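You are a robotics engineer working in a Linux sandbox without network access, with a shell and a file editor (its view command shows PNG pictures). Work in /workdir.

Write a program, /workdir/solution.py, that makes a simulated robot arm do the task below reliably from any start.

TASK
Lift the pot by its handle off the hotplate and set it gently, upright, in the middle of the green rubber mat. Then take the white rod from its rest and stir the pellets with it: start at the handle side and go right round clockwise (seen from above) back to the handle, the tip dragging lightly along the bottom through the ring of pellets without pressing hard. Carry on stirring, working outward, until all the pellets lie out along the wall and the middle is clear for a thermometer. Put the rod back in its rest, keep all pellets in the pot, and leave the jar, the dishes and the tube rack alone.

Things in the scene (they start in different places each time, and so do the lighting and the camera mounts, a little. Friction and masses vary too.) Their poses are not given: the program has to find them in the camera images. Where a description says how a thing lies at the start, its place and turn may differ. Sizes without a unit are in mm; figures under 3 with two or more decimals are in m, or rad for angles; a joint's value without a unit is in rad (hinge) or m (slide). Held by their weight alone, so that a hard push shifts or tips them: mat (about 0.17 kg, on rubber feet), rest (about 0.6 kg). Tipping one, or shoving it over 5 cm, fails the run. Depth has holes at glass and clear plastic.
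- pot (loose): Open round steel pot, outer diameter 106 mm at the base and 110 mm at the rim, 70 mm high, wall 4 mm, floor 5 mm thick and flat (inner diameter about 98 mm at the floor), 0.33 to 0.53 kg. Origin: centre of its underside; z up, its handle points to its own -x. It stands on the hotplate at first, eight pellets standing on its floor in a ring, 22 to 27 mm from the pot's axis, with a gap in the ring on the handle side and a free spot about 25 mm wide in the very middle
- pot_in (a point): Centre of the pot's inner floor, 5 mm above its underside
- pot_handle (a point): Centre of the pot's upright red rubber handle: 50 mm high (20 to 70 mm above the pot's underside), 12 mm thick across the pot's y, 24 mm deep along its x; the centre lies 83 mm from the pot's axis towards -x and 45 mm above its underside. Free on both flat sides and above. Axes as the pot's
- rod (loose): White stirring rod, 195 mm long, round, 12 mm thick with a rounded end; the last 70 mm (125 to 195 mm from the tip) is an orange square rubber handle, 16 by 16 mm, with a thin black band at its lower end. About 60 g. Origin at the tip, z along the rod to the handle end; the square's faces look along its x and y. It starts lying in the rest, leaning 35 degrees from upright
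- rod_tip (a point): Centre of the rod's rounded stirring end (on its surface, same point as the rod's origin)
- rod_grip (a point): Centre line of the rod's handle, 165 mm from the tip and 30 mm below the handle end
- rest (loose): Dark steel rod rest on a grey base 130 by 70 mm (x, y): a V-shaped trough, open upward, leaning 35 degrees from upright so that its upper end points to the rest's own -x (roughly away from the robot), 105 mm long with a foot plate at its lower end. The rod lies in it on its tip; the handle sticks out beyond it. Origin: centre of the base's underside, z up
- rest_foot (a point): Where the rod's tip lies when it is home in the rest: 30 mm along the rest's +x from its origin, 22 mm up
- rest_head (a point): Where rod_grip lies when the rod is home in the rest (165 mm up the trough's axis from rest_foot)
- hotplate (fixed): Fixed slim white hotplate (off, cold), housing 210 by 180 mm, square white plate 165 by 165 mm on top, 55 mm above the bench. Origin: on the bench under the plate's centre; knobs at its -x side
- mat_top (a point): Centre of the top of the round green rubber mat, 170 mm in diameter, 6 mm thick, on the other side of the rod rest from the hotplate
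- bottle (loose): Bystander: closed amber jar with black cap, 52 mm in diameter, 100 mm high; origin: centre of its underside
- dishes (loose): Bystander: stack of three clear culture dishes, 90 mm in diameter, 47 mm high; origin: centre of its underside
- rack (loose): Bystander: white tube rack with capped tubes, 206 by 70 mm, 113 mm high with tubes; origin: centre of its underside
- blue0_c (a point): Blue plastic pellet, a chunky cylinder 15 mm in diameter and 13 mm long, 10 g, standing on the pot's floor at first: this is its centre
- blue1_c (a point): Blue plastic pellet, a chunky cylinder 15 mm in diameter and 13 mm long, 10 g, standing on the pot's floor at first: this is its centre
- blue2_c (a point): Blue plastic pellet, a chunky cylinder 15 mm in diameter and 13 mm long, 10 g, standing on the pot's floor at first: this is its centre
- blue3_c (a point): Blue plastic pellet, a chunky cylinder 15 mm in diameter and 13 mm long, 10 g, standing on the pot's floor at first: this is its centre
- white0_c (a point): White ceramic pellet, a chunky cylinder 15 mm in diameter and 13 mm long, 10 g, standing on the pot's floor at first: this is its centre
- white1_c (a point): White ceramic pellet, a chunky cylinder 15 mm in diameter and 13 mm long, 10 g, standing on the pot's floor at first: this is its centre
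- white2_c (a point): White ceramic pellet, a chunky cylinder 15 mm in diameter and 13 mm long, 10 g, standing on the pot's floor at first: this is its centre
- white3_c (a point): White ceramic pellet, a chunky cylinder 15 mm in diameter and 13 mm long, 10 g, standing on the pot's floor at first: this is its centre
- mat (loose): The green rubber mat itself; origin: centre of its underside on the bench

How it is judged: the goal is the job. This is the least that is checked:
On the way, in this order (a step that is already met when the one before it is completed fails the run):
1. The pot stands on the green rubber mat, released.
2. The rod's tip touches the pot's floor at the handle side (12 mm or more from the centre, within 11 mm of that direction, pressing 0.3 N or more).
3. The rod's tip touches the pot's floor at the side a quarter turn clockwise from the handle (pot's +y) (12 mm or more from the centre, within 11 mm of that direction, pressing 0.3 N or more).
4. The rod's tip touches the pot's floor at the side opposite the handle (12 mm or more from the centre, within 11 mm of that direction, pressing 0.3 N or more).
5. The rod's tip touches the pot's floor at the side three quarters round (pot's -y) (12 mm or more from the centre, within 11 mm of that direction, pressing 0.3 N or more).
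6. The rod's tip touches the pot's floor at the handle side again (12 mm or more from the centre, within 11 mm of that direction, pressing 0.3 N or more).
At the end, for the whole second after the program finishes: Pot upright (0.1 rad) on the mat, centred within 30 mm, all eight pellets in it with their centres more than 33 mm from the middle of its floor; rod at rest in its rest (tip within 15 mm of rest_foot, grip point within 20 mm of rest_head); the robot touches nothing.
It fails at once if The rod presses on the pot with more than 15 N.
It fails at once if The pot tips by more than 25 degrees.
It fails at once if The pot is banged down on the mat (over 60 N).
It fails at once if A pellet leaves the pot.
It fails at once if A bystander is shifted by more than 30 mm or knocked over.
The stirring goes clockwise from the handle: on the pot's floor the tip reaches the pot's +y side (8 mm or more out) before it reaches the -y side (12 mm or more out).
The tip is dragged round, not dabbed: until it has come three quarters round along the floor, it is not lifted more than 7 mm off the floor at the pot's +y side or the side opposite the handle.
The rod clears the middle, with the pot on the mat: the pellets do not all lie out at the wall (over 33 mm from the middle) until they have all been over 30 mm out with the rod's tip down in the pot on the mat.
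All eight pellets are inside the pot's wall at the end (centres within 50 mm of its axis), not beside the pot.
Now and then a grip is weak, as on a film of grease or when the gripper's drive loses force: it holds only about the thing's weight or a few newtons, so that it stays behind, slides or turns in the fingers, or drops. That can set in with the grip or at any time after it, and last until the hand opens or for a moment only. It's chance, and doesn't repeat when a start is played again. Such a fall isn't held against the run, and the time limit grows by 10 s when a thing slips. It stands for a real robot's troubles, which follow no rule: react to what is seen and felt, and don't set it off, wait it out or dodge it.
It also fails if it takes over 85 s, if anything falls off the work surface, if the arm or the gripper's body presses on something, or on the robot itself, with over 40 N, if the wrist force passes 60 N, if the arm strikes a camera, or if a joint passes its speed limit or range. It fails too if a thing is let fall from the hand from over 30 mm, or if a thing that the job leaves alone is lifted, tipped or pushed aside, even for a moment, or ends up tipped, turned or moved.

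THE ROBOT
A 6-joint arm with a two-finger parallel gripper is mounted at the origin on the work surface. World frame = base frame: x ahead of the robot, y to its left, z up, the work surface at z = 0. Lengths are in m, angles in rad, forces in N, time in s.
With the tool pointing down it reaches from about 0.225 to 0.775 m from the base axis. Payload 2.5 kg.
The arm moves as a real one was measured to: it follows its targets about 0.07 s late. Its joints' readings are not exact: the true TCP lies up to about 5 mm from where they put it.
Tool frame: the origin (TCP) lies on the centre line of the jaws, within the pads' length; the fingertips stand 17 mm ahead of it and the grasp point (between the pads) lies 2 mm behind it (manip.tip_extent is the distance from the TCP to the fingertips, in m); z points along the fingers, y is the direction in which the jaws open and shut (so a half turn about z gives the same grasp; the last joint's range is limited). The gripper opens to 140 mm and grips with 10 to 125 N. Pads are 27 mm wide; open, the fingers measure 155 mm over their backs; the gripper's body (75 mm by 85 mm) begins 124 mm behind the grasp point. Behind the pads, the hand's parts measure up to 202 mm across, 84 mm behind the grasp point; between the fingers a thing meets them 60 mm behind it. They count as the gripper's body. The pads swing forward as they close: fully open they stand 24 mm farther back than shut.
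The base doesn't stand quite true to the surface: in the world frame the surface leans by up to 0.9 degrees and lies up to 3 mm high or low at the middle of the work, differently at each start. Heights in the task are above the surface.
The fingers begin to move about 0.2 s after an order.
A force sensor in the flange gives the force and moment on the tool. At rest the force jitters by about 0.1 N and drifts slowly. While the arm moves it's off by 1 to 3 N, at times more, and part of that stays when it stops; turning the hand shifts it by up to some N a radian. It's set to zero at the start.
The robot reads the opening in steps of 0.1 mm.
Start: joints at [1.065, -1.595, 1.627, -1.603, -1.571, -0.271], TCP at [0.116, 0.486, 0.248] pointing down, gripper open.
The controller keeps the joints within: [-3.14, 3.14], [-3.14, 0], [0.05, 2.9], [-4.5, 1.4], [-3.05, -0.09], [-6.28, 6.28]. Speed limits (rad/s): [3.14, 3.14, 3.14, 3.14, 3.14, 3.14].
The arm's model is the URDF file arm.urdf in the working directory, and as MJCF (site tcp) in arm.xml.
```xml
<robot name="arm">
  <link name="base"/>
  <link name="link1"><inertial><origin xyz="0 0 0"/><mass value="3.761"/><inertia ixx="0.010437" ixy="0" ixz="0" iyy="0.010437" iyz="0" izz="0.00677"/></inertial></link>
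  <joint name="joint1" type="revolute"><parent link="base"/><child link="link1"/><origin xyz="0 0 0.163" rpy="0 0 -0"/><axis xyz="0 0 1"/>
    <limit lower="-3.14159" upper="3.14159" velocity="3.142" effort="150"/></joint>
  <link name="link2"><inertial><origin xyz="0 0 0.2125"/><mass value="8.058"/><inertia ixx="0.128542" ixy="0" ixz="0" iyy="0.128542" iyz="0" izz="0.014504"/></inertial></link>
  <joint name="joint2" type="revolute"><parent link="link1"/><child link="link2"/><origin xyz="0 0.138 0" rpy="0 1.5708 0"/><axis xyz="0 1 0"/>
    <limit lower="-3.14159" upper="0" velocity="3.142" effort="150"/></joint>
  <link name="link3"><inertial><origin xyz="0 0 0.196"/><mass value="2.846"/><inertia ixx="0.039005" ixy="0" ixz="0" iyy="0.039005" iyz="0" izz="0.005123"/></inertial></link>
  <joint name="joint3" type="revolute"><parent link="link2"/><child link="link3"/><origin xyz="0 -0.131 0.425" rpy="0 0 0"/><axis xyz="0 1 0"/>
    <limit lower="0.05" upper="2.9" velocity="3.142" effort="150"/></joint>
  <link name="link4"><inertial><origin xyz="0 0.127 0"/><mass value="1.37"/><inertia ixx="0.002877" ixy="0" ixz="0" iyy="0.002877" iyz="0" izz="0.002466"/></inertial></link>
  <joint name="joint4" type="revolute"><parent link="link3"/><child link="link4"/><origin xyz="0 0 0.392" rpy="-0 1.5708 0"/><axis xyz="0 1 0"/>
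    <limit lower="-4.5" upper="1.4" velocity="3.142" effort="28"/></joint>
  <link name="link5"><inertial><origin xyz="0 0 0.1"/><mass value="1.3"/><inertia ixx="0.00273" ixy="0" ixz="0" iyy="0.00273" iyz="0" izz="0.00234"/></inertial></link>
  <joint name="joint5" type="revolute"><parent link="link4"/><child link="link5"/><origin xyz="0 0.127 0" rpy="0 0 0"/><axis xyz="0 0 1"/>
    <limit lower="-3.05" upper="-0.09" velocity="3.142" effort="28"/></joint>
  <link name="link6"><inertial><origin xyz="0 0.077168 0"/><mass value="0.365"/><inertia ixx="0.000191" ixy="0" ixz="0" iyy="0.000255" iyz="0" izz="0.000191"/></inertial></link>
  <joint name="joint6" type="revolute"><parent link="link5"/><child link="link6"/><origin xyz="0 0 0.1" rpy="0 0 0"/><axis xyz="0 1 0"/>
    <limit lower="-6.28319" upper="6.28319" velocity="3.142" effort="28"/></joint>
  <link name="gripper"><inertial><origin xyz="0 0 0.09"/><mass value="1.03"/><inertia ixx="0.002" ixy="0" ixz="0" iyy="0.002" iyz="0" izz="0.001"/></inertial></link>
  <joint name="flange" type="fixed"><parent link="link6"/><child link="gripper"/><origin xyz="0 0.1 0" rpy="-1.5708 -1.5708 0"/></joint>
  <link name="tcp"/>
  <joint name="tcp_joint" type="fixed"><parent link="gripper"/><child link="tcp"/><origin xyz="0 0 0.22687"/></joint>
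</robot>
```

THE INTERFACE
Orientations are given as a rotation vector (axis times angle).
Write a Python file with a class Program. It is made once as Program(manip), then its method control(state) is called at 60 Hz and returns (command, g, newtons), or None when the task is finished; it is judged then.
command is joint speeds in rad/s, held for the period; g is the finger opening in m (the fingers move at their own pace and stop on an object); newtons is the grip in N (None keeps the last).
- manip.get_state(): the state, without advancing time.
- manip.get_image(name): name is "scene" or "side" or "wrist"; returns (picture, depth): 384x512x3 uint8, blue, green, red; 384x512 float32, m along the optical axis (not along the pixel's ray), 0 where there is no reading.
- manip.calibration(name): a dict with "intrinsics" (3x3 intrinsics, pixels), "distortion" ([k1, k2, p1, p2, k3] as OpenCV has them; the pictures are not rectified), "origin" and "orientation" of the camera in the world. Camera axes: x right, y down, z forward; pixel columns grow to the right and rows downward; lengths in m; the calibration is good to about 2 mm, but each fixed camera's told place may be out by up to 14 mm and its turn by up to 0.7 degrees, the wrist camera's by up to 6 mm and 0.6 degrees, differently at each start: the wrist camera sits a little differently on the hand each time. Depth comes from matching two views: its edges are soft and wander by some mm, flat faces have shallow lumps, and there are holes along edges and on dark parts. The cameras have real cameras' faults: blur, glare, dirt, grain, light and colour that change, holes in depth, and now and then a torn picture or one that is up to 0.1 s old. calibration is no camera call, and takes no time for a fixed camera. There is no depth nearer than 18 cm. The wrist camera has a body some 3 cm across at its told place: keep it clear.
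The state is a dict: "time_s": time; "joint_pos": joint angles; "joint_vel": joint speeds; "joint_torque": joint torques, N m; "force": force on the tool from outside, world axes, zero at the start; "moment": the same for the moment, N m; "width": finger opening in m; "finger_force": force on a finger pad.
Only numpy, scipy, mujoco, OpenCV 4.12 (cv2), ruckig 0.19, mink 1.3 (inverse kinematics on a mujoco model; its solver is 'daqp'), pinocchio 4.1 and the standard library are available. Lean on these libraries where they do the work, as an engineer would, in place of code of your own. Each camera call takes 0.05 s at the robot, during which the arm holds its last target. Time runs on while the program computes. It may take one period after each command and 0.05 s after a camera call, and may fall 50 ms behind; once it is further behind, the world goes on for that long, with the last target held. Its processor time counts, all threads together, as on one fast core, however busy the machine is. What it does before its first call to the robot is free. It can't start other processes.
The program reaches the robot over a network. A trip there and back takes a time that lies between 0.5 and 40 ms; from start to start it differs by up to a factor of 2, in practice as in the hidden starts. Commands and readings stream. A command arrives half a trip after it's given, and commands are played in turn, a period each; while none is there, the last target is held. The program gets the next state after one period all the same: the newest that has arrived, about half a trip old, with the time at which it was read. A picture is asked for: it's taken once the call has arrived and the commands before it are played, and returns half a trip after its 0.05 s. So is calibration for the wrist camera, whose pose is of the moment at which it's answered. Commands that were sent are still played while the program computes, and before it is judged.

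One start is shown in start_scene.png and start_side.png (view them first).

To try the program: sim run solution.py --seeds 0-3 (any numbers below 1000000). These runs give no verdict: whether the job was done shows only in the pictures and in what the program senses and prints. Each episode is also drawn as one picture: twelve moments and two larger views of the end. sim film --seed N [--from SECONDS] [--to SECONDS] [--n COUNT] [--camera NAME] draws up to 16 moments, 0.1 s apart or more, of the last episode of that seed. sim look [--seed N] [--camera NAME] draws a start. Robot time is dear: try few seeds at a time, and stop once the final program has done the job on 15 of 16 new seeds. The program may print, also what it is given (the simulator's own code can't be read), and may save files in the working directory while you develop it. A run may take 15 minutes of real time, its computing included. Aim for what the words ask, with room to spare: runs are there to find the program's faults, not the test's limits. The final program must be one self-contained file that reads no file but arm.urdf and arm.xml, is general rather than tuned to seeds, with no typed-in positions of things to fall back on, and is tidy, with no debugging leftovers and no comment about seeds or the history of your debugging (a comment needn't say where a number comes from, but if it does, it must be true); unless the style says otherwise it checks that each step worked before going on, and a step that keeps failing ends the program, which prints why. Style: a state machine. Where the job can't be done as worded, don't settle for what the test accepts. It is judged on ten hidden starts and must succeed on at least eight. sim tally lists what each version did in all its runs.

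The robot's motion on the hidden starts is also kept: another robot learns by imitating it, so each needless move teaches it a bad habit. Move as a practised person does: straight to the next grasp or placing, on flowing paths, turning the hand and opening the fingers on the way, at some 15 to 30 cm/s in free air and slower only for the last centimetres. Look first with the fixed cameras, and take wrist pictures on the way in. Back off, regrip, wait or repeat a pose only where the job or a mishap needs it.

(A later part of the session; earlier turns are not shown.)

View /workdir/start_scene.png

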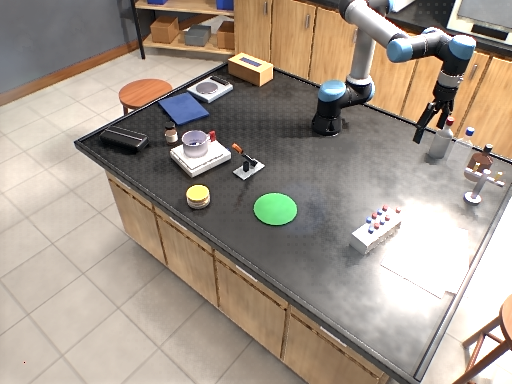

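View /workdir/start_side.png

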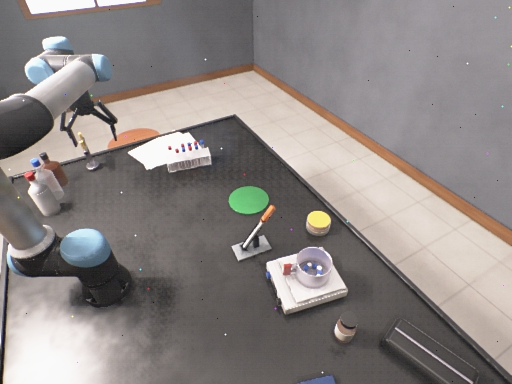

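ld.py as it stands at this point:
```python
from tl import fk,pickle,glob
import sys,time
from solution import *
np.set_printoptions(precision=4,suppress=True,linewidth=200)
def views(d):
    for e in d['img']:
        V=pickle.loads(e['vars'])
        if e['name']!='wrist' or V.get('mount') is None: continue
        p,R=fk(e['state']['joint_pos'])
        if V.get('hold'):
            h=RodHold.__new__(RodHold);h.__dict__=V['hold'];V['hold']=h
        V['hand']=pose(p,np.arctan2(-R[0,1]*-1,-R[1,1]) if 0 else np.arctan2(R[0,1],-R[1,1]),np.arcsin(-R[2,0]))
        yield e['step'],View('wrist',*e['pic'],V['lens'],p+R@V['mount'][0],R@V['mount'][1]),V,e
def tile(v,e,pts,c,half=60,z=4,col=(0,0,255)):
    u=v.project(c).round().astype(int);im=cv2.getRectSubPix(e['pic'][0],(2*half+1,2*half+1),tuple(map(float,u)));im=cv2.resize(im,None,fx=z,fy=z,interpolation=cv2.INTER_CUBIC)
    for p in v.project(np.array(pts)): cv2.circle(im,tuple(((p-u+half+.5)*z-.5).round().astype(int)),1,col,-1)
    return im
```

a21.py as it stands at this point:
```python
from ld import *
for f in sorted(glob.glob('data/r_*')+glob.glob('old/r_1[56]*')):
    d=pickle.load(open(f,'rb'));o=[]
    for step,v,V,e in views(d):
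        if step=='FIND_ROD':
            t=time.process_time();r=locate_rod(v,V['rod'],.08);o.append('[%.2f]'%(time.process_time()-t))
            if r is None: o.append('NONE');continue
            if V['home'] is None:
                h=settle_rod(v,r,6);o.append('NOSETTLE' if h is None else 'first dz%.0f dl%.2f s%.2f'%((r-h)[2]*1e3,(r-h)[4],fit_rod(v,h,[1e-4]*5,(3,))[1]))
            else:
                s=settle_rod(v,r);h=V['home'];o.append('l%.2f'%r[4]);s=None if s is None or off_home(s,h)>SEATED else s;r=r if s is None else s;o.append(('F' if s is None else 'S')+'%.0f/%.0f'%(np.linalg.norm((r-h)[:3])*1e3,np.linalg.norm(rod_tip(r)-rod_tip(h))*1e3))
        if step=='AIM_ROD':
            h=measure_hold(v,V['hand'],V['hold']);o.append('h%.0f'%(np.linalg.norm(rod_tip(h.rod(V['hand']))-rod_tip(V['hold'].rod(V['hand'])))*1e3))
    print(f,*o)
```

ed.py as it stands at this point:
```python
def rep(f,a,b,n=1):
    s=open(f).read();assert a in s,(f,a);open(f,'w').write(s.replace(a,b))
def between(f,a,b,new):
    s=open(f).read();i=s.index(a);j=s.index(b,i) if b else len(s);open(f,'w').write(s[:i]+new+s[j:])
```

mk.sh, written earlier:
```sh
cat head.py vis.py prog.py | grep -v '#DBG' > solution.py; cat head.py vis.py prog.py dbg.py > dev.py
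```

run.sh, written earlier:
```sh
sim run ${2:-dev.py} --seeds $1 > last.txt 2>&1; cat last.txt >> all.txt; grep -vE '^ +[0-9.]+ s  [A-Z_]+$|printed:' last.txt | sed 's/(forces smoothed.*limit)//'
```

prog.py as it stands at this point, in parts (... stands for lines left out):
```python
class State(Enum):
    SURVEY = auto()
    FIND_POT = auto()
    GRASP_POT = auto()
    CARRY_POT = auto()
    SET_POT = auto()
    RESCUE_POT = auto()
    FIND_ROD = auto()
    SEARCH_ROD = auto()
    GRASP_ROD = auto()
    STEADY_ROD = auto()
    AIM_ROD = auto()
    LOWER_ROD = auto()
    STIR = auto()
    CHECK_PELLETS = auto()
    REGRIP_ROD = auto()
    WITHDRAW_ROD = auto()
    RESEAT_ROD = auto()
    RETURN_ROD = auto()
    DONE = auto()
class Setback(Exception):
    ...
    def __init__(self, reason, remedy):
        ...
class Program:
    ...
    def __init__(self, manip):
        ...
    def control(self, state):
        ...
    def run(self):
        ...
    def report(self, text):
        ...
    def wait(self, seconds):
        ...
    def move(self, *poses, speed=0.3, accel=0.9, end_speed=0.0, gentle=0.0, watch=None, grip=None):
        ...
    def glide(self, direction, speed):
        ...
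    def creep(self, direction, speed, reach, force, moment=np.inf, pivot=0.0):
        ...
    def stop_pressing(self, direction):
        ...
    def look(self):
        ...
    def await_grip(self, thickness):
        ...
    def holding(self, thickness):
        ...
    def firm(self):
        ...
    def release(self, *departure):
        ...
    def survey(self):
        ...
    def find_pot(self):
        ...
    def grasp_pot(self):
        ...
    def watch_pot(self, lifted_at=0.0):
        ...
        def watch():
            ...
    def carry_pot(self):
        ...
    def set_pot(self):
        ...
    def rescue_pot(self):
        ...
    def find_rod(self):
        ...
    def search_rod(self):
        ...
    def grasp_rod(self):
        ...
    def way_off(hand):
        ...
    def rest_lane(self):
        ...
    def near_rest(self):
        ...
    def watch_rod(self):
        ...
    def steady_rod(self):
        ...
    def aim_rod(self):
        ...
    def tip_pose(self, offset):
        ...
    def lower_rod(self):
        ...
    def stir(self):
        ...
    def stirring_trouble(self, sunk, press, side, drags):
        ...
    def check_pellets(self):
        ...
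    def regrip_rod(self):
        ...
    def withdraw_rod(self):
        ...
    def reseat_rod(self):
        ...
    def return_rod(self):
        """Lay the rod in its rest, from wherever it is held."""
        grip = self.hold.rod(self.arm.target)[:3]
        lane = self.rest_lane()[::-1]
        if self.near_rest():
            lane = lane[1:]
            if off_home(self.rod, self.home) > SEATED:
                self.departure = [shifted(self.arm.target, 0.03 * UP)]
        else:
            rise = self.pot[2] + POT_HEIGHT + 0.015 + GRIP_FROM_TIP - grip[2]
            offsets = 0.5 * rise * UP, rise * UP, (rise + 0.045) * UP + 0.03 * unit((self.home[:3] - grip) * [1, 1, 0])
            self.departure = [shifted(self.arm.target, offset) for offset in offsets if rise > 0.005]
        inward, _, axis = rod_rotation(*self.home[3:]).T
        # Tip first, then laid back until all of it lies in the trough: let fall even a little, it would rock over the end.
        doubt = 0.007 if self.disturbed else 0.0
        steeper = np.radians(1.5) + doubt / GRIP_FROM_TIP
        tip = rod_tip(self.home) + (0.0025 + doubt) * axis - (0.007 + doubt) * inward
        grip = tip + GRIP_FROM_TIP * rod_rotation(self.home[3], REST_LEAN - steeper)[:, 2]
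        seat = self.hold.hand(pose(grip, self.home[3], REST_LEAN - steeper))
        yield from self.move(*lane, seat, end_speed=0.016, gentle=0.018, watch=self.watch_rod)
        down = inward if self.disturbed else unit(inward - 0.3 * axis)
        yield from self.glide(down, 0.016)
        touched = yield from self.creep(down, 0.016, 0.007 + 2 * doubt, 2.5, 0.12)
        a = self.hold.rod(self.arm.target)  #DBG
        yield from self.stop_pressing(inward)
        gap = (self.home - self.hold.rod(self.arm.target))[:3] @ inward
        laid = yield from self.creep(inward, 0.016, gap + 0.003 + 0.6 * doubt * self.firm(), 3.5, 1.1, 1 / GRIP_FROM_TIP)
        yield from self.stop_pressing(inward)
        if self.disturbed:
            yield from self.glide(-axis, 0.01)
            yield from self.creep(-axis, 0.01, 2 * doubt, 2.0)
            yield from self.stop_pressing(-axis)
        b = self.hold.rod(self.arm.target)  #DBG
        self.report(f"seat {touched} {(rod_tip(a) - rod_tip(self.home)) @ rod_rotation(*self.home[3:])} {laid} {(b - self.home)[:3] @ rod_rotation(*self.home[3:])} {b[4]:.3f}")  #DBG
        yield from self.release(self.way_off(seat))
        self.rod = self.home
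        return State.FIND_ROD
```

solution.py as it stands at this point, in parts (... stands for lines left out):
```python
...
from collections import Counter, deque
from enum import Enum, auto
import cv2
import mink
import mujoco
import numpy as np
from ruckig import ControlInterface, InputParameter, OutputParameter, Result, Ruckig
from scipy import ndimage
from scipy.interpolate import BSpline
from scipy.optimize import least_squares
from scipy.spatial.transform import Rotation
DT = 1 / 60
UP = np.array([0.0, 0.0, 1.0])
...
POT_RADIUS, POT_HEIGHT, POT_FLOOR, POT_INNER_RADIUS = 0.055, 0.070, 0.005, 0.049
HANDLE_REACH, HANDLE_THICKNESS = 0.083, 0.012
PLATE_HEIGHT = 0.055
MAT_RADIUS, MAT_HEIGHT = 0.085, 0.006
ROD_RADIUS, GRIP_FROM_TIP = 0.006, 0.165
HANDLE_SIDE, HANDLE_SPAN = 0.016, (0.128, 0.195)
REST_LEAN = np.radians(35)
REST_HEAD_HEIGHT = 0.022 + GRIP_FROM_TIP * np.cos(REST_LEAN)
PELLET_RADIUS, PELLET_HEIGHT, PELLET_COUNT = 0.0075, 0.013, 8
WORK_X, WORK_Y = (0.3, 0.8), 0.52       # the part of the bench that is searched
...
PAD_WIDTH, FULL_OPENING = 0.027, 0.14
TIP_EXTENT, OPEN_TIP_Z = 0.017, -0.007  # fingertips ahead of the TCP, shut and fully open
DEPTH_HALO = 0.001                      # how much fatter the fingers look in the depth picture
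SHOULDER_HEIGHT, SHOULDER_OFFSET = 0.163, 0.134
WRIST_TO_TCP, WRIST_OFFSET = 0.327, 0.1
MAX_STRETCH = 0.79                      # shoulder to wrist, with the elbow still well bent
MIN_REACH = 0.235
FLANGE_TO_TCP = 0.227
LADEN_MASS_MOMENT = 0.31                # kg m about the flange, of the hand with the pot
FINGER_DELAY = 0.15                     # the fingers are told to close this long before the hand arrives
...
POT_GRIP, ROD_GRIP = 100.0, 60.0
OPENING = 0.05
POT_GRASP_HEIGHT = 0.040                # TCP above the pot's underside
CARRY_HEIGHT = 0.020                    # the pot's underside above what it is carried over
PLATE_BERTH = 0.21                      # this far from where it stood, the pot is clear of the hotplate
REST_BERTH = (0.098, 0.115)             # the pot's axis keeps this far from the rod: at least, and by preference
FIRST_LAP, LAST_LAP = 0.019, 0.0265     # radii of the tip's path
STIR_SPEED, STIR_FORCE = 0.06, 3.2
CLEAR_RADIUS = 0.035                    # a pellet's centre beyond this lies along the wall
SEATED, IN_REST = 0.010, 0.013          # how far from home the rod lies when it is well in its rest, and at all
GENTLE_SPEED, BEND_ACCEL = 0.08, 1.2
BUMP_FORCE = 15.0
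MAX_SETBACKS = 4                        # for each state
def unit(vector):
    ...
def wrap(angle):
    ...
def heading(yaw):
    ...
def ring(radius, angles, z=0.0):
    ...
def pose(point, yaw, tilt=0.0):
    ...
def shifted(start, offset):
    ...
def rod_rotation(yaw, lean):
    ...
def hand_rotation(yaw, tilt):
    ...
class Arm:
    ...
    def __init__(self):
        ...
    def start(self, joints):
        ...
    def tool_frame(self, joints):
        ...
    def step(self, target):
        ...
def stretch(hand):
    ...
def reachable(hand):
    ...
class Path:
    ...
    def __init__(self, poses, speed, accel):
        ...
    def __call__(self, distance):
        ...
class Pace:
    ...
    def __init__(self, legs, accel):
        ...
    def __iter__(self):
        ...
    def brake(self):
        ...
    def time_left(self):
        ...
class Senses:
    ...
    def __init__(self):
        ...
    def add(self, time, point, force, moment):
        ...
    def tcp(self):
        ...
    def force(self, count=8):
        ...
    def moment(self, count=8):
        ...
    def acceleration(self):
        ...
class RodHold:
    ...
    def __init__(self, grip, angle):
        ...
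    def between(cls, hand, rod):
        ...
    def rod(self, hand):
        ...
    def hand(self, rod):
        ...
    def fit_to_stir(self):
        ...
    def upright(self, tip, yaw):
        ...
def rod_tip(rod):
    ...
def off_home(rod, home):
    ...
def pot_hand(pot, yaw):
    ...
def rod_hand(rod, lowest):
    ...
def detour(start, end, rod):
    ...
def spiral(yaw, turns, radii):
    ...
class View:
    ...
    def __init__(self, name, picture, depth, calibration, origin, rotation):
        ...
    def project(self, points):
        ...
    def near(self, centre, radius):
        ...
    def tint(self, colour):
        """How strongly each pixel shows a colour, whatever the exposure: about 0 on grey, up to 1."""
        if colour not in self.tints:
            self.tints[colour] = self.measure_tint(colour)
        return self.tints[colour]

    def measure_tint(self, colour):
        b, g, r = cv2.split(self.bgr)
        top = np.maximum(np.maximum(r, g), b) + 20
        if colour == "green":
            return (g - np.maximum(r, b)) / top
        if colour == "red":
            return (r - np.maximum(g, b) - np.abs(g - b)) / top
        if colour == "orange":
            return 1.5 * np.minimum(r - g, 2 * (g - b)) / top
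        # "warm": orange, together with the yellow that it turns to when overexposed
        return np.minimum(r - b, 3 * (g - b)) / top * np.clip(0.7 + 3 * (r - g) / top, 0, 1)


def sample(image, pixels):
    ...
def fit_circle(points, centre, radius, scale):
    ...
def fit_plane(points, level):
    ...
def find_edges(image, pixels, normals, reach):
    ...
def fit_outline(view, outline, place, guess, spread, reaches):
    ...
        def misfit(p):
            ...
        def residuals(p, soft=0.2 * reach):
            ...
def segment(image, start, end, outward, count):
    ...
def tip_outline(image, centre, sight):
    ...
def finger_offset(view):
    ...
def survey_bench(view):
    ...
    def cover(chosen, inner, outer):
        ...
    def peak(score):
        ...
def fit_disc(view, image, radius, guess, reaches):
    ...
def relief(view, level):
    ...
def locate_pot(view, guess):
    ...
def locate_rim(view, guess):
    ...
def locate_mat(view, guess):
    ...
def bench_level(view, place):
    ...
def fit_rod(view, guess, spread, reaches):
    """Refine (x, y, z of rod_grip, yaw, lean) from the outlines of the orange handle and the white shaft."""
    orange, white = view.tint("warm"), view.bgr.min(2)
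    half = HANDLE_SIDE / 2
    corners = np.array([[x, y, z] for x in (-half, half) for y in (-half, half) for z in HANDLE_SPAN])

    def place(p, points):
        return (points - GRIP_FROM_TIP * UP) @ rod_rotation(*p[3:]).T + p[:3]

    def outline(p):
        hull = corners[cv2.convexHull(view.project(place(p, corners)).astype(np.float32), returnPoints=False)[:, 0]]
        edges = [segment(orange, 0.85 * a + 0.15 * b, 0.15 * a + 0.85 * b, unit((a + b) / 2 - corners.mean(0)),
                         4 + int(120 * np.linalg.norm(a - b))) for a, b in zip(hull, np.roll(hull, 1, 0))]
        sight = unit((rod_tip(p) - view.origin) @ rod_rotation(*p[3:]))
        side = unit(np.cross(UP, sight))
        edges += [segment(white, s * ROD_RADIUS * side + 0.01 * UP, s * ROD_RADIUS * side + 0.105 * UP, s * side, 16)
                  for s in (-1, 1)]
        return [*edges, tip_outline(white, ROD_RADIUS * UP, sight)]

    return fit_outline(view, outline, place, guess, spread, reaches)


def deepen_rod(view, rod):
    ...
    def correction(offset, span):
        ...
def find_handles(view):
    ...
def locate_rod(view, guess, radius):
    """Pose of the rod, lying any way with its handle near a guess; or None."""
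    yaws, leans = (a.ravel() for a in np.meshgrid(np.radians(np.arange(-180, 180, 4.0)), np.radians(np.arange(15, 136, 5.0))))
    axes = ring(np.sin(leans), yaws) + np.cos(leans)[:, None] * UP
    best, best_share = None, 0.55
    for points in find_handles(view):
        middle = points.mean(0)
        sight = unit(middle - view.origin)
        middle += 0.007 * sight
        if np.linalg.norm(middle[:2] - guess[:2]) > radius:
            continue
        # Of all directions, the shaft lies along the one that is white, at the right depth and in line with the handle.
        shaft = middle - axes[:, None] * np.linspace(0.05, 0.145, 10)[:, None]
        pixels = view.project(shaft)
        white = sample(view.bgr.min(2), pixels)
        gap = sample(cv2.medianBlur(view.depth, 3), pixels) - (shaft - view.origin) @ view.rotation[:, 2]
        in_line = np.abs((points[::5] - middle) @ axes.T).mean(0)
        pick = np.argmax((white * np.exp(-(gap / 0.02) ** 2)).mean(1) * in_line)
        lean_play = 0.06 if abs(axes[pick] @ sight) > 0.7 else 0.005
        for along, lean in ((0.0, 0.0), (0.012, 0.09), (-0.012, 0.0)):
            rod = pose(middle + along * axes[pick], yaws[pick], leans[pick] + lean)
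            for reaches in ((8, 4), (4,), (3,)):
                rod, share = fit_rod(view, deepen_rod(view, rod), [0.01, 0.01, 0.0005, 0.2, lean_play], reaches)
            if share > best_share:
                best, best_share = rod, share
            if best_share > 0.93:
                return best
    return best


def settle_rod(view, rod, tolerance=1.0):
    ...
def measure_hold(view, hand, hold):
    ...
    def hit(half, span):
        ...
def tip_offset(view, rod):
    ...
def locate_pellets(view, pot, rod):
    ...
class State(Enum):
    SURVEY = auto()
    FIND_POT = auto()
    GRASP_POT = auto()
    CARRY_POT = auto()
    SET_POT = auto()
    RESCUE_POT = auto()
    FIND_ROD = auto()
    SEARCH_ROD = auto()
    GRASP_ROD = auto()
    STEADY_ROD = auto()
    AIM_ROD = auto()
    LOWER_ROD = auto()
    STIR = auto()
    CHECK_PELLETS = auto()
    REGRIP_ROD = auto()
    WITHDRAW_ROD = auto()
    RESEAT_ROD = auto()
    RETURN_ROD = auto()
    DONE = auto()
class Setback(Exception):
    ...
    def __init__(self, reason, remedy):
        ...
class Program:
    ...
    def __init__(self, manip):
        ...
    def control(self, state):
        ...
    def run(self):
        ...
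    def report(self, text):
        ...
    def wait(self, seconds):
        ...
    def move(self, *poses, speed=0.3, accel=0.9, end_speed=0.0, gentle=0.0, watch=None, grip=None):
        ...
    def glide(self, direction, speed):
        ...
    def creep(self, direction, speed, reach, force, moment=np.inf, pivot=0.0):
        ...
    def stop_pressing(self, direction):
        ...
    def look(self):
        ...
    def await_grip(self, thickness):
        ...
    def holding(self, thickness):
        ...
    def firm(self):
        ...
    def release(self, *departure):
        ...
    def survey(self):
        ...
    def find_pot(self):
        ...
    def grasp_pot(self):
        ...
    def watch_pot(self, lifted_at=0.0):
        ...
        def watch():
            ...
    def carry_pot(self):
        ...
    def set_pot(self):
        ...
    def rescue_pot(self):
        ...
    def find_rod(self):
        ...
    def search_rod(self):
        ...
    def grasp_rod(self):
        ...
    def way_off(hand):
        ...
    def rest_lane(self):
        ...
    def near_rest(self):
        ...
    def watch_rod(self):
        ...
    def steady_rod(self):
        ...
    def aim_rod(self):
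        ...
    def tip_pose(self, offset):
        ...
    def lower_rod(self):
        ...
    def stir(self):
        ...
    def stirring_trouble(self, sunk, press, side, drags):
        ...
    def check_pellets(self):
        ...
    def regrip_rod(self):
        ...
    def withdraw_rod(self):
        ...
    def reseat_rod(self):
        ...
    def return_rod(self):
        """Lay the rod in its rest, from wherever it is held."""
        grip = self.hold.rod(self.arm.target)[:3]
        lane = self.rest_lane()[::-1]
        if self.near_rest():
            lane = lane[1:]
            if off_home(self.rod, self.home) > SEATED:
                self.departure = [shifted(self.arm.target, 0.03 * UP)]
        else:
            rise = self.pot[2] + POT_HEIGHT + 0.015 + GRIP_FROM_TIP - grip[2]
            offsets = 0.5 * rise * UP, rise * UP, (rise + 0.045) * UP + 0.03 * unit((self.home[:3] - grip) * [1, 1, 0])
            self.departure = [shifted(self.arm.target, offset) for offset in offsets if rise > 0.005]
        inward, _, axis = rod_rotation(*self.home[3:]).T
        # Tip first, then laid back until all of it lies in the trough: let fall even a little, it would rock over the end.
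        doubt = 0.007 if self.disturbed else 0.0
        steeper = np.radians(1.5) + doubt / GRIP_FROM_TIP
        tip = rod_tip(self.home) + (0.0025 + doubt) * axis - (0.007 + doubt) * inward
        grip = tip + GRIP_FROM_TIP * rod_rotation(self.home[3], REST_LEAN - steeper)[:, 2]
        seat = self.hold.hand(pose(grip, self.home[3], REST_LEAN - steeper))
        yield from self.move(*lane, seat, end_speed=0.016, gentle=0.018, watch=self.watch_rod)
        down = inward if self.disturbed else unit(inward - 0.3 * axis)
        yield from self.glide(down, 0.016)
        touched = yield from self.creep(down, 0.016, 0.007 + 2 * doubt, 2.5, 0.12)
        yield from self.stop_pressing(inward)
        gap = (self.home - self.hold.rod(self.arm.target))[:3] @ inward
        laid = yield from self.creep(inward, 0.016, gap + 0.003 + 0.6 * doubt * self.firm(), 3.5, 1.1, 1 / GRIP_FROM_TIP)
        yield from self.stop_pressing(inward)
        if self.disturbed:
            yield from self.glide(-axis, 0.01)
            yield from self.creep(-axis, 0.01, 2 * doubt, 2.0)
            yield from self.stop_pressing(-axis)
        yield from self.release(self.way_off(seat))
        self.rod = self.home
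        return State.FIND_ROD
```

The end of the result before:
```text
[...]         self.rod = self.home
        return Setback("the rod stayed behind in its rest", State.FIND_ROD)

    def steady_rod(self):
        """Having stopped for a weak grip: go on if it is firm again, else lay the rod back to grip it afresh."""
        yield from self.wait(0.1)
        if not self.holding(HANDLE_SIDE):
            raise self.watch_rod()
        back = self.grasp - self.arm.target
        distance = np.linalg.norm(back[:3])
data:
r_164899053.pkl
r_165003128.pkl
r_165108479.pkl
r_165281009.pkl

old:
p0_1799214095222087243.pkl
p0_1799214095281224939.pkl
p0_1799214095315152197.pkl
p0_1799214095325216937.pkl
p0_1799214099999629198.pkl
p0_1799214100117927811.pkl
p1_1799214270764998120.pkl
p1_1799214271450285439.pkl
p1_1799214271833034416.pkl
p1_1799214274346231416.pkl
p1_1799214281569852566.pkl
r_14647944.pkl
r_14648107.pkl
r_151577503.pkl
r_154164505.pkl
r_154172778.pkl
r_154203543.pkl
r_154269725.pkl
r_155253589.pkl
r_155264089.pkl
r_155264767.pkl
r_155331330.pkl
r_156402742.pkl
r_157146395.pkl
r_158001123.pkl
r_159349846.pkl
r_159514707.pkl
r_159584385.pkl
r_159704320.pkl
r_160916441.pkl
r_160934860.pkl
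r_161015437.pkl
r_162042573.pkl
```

```bash
cd /workdir && cat > a23.py <<'E'
from ld import *
import cProfile,pstats
vs=[]
for f in sorted(glob.glob('data/r_*')+glob.glob('old/r_16*')):
    d=pickle.load(open(f,'rb'))
    vs+=[(v,V) for step,v,V,e in views(d) if step=='FIND_ROD']
print(len(vs))
p=cProfile.Profile();p.enable()
for v,V in vs: locate_rod(v,V['rod'],.08)
p.disable();pstats.Stats(p).sort_stats('cumtime').print_stats(28)
E
python a23.py | cut -c1-150; python a21.py > reg0.txt; cat reg0.txt
```

```text
51
         2775184 function calls (2772995 primitive calls) in 5.831 seconds

   Ordered by: cumulative time
   List reduced from 311 to 28 due to restriction <28>

   ncalls  tottime  percall  cumtime  percall filename:lineno(function)
       51    0.069    0.001    5.831    0.114 /workdir/solution.py:624(locate_rod)
      321    0.004    0.000    5.118    0.016 /workdir/solution.py:568(fit_rod)
      321    0.076    0.000    2.931    0.009 /workdir/solution.py:380(fit_outline)
    72951    2.642    0.000    2.642    0.000 {method 'reduce' of 'numpy.ufunc' objects}
     4260    0.003    0.000    2.542    0.001 {method 'min' of 'numpy.ndarray' objects}
    12805    0.080    0.000    0.763    0.000 /workdir/solution.py:403(residuals)
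    25448    0.497    0.000    0.623    0.000 /workdir/solution.py:314(project)
    13126    0.036    0.000    0.564    0.000 /workdir/solution.py:400(misfit)
    15288    0.024    0.000    0.392    0.000 /workdir/solution.py:392(<genexpr>)
     3822    0.082    0.000    0.351    0.000 /workdir/solution.py:367(find_edges)
      428    0.035    0.000    0.343    0.001 /workdir/solution.py:577(outline)
    25020    0.160    0.000    0.271    0.000 /workdir/solution.py:574(place)


data/r_164899053.pkl [0.35] first dz3 dl-0.01 s0.83 h0 [0.24] l0.61 S2/2
data/r_165003128.pkl [0.35] first dz-1 dl0.00 s0.84 h9 h4 [0.35] l0.64 S2/1
data/r_165108479.pkl [0.34] first dz-1 dl0.07 s0.78 [0.34] l0.67 S1/1 h6 h6 [0.34] l0.68 S1/2
data/r_165281009.pkl [0.13] first dz3 dl-0.01 s0.97 h0 h13 [0.33] l0.70 F6/10 [0.12] l0.62 S2/2 [0.15] l0.78 F18/24 [0.15] l0.61 S2/3 [0.15] l0.79 F19/25
old/r_151577503.pkl [0.16] first dz-2 dl0.01 s0.93 h6 h6 [0.33] l0.80 F22/29
old/r_154164505.pkl [0.34] first dz-0 dl-0.00 s0.85 h4 [0.33] l0.67 S4/4
old/r_154172778.pkl [0.13] first dz-1 dl0.00 s0.99 h0 [0.36] l0.66 S3/3
old/r_154203543.pkl [0.13] first dz-0 dl0.01 s0.88 h4 [0.36] l0.69 S5/5
old/r_154269725.pkl [0.13] first dz-0 dl-0.00 s0.93 h0 [0.16] l0.64 S3/3
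old/r_155253589.pkl [0.26] first dz-1 dl0.01 s0.88 h0 [0.23] l0.63 S1/1
old/r_155264089.pkl [0.34] first dz4 dl-0.01 s0.93 h0 [0.24] l0.60 S0/0
old/r_155264767.pkl [0.13] first dz3 dl-0.01 s0.97 h4 [0.16] l0.61 S1/1
old/r_155331330.pkl [0.15] first dz-4 dl-0.00 s0.91 h0 [0.16] l0.67 S5/5
old/r_156402742.pkl [0.16] first dz1 dl-0.00 s0.95 [0.60] l2.27 F302/248 [0.58] l2.27 F302/248
old/r_157146395.pkl [0.14] first dz-1 dl-0.00 s0.94 h0 [0.14] l0.79 F21/27 h23 [0.16] l0.79 F21/27 h21 [0.17] l0.79 F21/28 h18 [0.16] l0.63 S1/1 h4 [0.16] l0.63 S1/1
old/r_158001123.pkl [0.14] first dz2 dl-0.01 s0.93 h4 h4 h4 h4
old/r_159349846.pkl [0.14] first dz4 dl-0.01 s0.98 h0
old/r_159514707.pkl [0.23] first dz1 dl-0.00 s0.95 h0 [0.15] l0.63 S1/1 h6 [0.16] l0.61 S3/3
old/r_159584385.pkl [0.14] first dz-0 dl-0.02 s0.91 h0 [0.49] l1.53 F176/98 [0.35] l0.77 F21/28 [0.35] l0.76 F23/29 [0.35] l0.76 F23/29
old/r_159704320.pkl [0.14] first dz-0 dl0.00 s0.93 [0.63] l1.55 F212/90 [0.35] l0.79 F21/28 h4 [0.00] NONE
old/r_160916441.pkl [0.27] first dz2 dl-0.01 s0.91 h0 [0.47] l1.56 F318/416 [0.14] l0.63 S1/1 h4 [0.38] l0.60 S1/0
old/r_160934860.pkl [0.15] first dz0 dl-0.00 s0.95 [0.62] l1.55 F201/54 [0.10] l0.61 S1/1 h9 [0.17] l0.62 S1/2
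old/r_161015437.pkl [0.25] first dz-0 dl-0.02 s0.92 h6 [0.46] l1.54 F183/101 [0.45] l1.53 F182/98 [0.15] l0.59 S1/1
old/r_162042573.pkl [0.25] first dz0 dl-0.00 s0.92 h0 [0.24] l0.61 S1/0
old/r_162101696.pkl [0.14] first dz0 dl-0.00 s0.99 [0.17] l0.64 S1/1 h4 [0.16] l0.62 S2/2
old/r_162137792.pkl [0.10] first dz-0 dl-0.02 s0.90 h0 [0.45] l1.54 F154/107 [0.15] l0.61 S1/1 h0 [0.16] l0.61 S1/0
old/r_162239769.pkl [0.35] first dz-1 dl0.06 s0.79 h6 [0.35] l0.68 S1/1 [0.14] l0.81 F21/30 [0.17] l0.81 F20/29 [0.16] l0.81 F21/30
old/r_163386523.pkl [0.17] first dz3 dl-0.00 s0.98 [0.13] first dz4 dl-0.01 s0.99 [0.10] first dz4 dl-0.01 s0.98 [0.14] first dz3 dl-0.01 s0.98
old/r_163656328.pkl [0.35] first dz3 dl-0.00 s0.97 h0 [0.33] l0.63 S2/2
old/r_163671714.pkl [0.34] first dz-3 dl-0.00 s0.86 [0.35] l0.79 F22/28 h0 [0.14] l0.65 S2/2
old/r_163750765.pkl [0.37] first dz-0 dl0.06 s0.80 h20 [0.34] l0.69 S3/3 h10 [0.35] l0.68 S3/3
```

```bash
cd /workdir && cat > e30.py <<'E'
from ed import *
rep('vis.py','orange, white = view.tint("warm"), view.bgr.min(2)','orange, white = view.tint("warm"), view.tint("white")')
rep('vis.py','white = sample(view.bgr.min(2), pixels)','white = sample(view.tint("white"), pixels)')
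rep('vis.py','''        top = np.maximum(np.maximum(r, g), b) + 20
''','''        if colour == "white":
            return np.minimum(np.minimum(r, g), b) / 255
        top = np.maximum(np.maximum(r, g), b) + 20
''')
rep('vis.py','"""How strongly each pixel shows a colour, whatever the exposure: about 0 on grey, up to 1."""','"""How strongly each pixel shows a colour, up to 1. Hues are about 0 on grey, whatever the exposure."""')
rep('prog.py','        touched = yield from self.creep(down','        yield from self.creep(down')
rep('prog.py','        laid = yield from self.creep(inward','        yield from self.creep(inward')
rep('prog.py','seat {touched} {','seat {')
rep('prog.py','} {laid} {','} {')
E
python e30.py; sh mk.sh; python a21.py > reg1.txt; head -8 reg1.txt; diff <(sed 's/\[[0-9.]*\]//g' reg0.txt) <(sed 's/\[[0-9.]*\]//g' reg1.txt); awk 'length>125{print FILENAME": "FNR": "length}' solution.py; wc -l solution.py
python - <<'E'
import re,ast
s=open('/workdir/solution.py').read()
t=ast.parse(s)
names={n.id for n in ast.walk(t) if isinstance(n,ast.Name) and isinstance(n.ctx,ast.Store)}|{n.name for n in ast.walk(t) if isinstance(n,(ast.FunctionDef,ast.ClassDef))}|{n.attr for n in ast.walk(t) if isinstance(n,ast.Attribute) and isinstance(n.ctx,ast.Store)}|{a.name for n in ast.walk(t) if isinstance(n,(ast.Import,ast.ImportFrom)) for a in n.names}
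print([n for n in names if len(re.findall(r'\b'+n+r'\b',s))<2])
for f in ast.walk(t):
    if isinstance(f,ast.FunctionDef):
        st={n.id for n in ast.walk(f) if isinstance(n,ast.Name) and isinstance(n.ctx,ast.Store)}|{a.arg for a in f.args.args};ld={n.id for n in ast.walk(f) if isinstance(n,ast.Name) and isinstance(n.ctx,ast.Load)}
        if st-ld-{'_','self'}: print(f.name,st-ld)
E
```

```bash
cd /workdir && mv data/r_* old/; sh run.sh 28-31
```

```text
data/r_164899053.pkl [0.24] first dz3 dl-0.01 s0.83 h0 [0.18] l0.61 S2/2
data/r_165003128.pkl [0.23] first dz-1 dl0.00 s0.84 h9 h4 [0.22] l0.64 S2/1
data/r_165108479.pkl [0.21] first dz-1 dl0.07 s0.78 [0.23] l0.67 S1/1 h6 h6 [0.24] l0.68 S1/2
data/r_165281009.pkl [0.08] first dz3 dl-0.01 s0.97 h0 h13 [0.21] l0.70 F6/10 [0.07] l0.62 S2/2 [0.10] l0.78 F18/24 [0.10] l0.61 S2/3 [0.09] l0.79 F19/25
old/r_151577503.pkl [0.10] first dz-2 dl0.01 s0.93 h6 h6 [0.26] l0.80 F22/29
old/r_154164505.pkl [0.26] first dz-0 dl-0.00 s0.85 h4 [0.24] l0.67 S4/4
old/r_154172778.pkl [0.08] first dz-1 dl0.00 s0.99 h0 [0.26] l0.66 S3/3
old/r_154203543.pkl [0.08] first dz-0 dl0.01 s0.88 h4 [0.30] l0.69 S5/5
solution.py: 291: 126
solution.py: 482: 127
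solution.py: 628: 126
solution.py: 715: 130
solution.py: 1011: 127
solution.py: 1059: 129
solution.py: 1077: 126
solution.py: 1139: 128
1355 solution.py
['carry_pot', 'aim_rod', 'find_pot', '__call__', 'find_rod', 'grasp_pot', 'target_position', 'set_pot', 'steady_rod', 'lower_rod', 'reseat_rod', 'rescue_pot', 'control_interface', 'check_pellets', 'grasp_rod', '__iter__', 'survey', 'search_rod', 'regrip_rod', 'max_velocity', 'return_rod', 'Program', 'numpy', 'withdraw_rod', 'control']
```

```text
seed 28: ran (29.67 s, 0.32 s of it while the program computed)
  peaks : {'wrist_N': 6.62, 'joint_speed': 0.49}
     10.8 s  rod [0.6452 0.0117 0.1582 0.1152 0.6101] tip off [0. 0. 0.]
     14.1 s  hold [ 0.0003  0.     -0.    ] tip [-0.0009 -0.0005  0.    ] pot-mat [0.0009 0.0009 0.0003] pellets [26.2488 26.0192 27.2029 27.2029 21.4009 23.8537 20.0998 20.1246]
     16.1 s  floor -0.0021
     23.6 s  pellets seen [38 38 39 39 40 42 42 43] mm from the middle
     26.9 s  seat [ 0.0019  0.     -0.0002] [ 0.0005  0.     -0.0002] 0.617
     28.2 s  rod [0.6462 0.0112 0.1579 0.1056 0.6116] tip off [ 0.0006  0.0003 -0.0002]
     28.2 s  finished: the pot is on the mat, its middle is clear and the rod is in its rest
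    saved data/r_167710979.pkl
seed 29: ran (32.79 s, 0.28 s of it while the program computed)
  peaks : {'wrist_N': 5.5, 'joint_speed': 0.43}
      0.2 s  setback: the fixed cameras do not show the rod
      0.4 s  setback: the fixed cameras do not show the rod
     10.6 s  rod [0.6023 0.132  0.1583 0.206  0.6106] tip off [0. 0. 0.]
     14.0 s  hold [0. 0. 0.] tip [-0.0001  0.0011  0.    ] pot-mat [0.0005 0.0019 0.001 ] pellets [26.0768 25.0799 26.2488 25.9615 22.0227 18.3848 18.0278 20.6155]
     15.9 s  floor -0.0008
     23.4 s  pellets seen [34 38 39 40 41 42 42 43] mm from the middle
     23.4 s  setback: some pellets are short of the wall
     26.6 s  pellets seen [37 38 39 41 41 43 43] mm from the middle
     29.9 s  seat [ 0.0017 -0.     -0.0001] [ 0.0007 -0.     -0.0002] 0.620
     31.3 s  rod [0.6028 0.1323 0.1581 0.2095 0.6113] tip off [ 0.0004 -0.0001 -0.0001]
     31.3 s  finished: the pot is on the mat, its middle is clear and the rod is in its rest
    saved data/r_167790650.pkl
seed 30: ran (29.07 s, 0.17 s of it while the program computed)
  peaks : {'wrist_N': 5.77, 'joint_speed': 0.42}
     10.4 s  rod [ 0.6186 -0.0161  0.1563  0.1568  0.6101] tip off [0. 0. 0.]
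     13.6 s  hold [ 0.0003  0.     -0.    ] tip [0.     0.0002 0.    ] pot-mat [0.0013 0.0029 0.0006] pellets [26.0768 26.2488 26.2488 26.0768 21.4009 21.587  22.2036 19.105 ]
     15.7 s  floor -0.0021
     23.2 s  pellets seen [36 38 38 39 40 41 42 43] mm from the middle
     26.3 s  seat [ 0.0019  0.     -0.0002] [ 0.0005  0.     -0.0002] 0.619
     27.6 s  rod [ 0.6184 -0.0166  0.1561  0.1464  0.6109] tip off [-0.0005  0.0005 -0.0001]
     27.6 s  finished: the pot is on the mat, its middle is clear and the rod is in its rest
    saved data/r_167705269.pkl
seed 31: ran (31.22 s, 0.25 s of it while the program computed)
  peaks : {'wrist_N': 6.21, 'joint_speed': 0.4}
      0.3 s  setback: the fixed cameras do not show the mat or the rod
      0.4 s  setback: the fixed cameras do not show the mat or the rod
      0.6 s  setback: the fixed cameras do not show the mat or the rod
     12.5 s  rod [ 0.5209 -0.0409  0.1553  0.0828  0.6099] tip off [0. 0. 0.]
     15.7 s  hold [ 0.0003  0.     -0.    ] tip [ 0.0007 -0.0003  0.    ] pot-mat [ 0.001  -0.001   0.0012] pellets [27.1662 25.632  25.2389 25.4951 22.4722 22.0227 22.0907 21.8403]
     17.7 s  floor -0.0020
     25.2 s  pellets seen [36 38 39 39 39 39 40 42] mm from the middle
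     28.3 s  seat [ 0.0017  0.     -0.0001] [ 0.0003  0.     -0.0002] 0.619
     29.6 s  rod [ 0.5222 -0.041   0.1551  0.0978  0.6116] tip off [ 0.0012 -0.0016 -0.    ]
     29.6 s  finished: the pot is on the mat, its middle is clear and the rod is in its rest
    saved data/r_167728718.pkl
seed 28 drawn, picture: /workdir/pics/film_56_28.png
seed 29 drawn, picture: /workdir/pics/film_56_29.png
seed 30 drawn, picture: /workdir/pics/film_56_30.png
seed 31 drawn, picture: /workdir/pics/film_56_31.png
4 run
```

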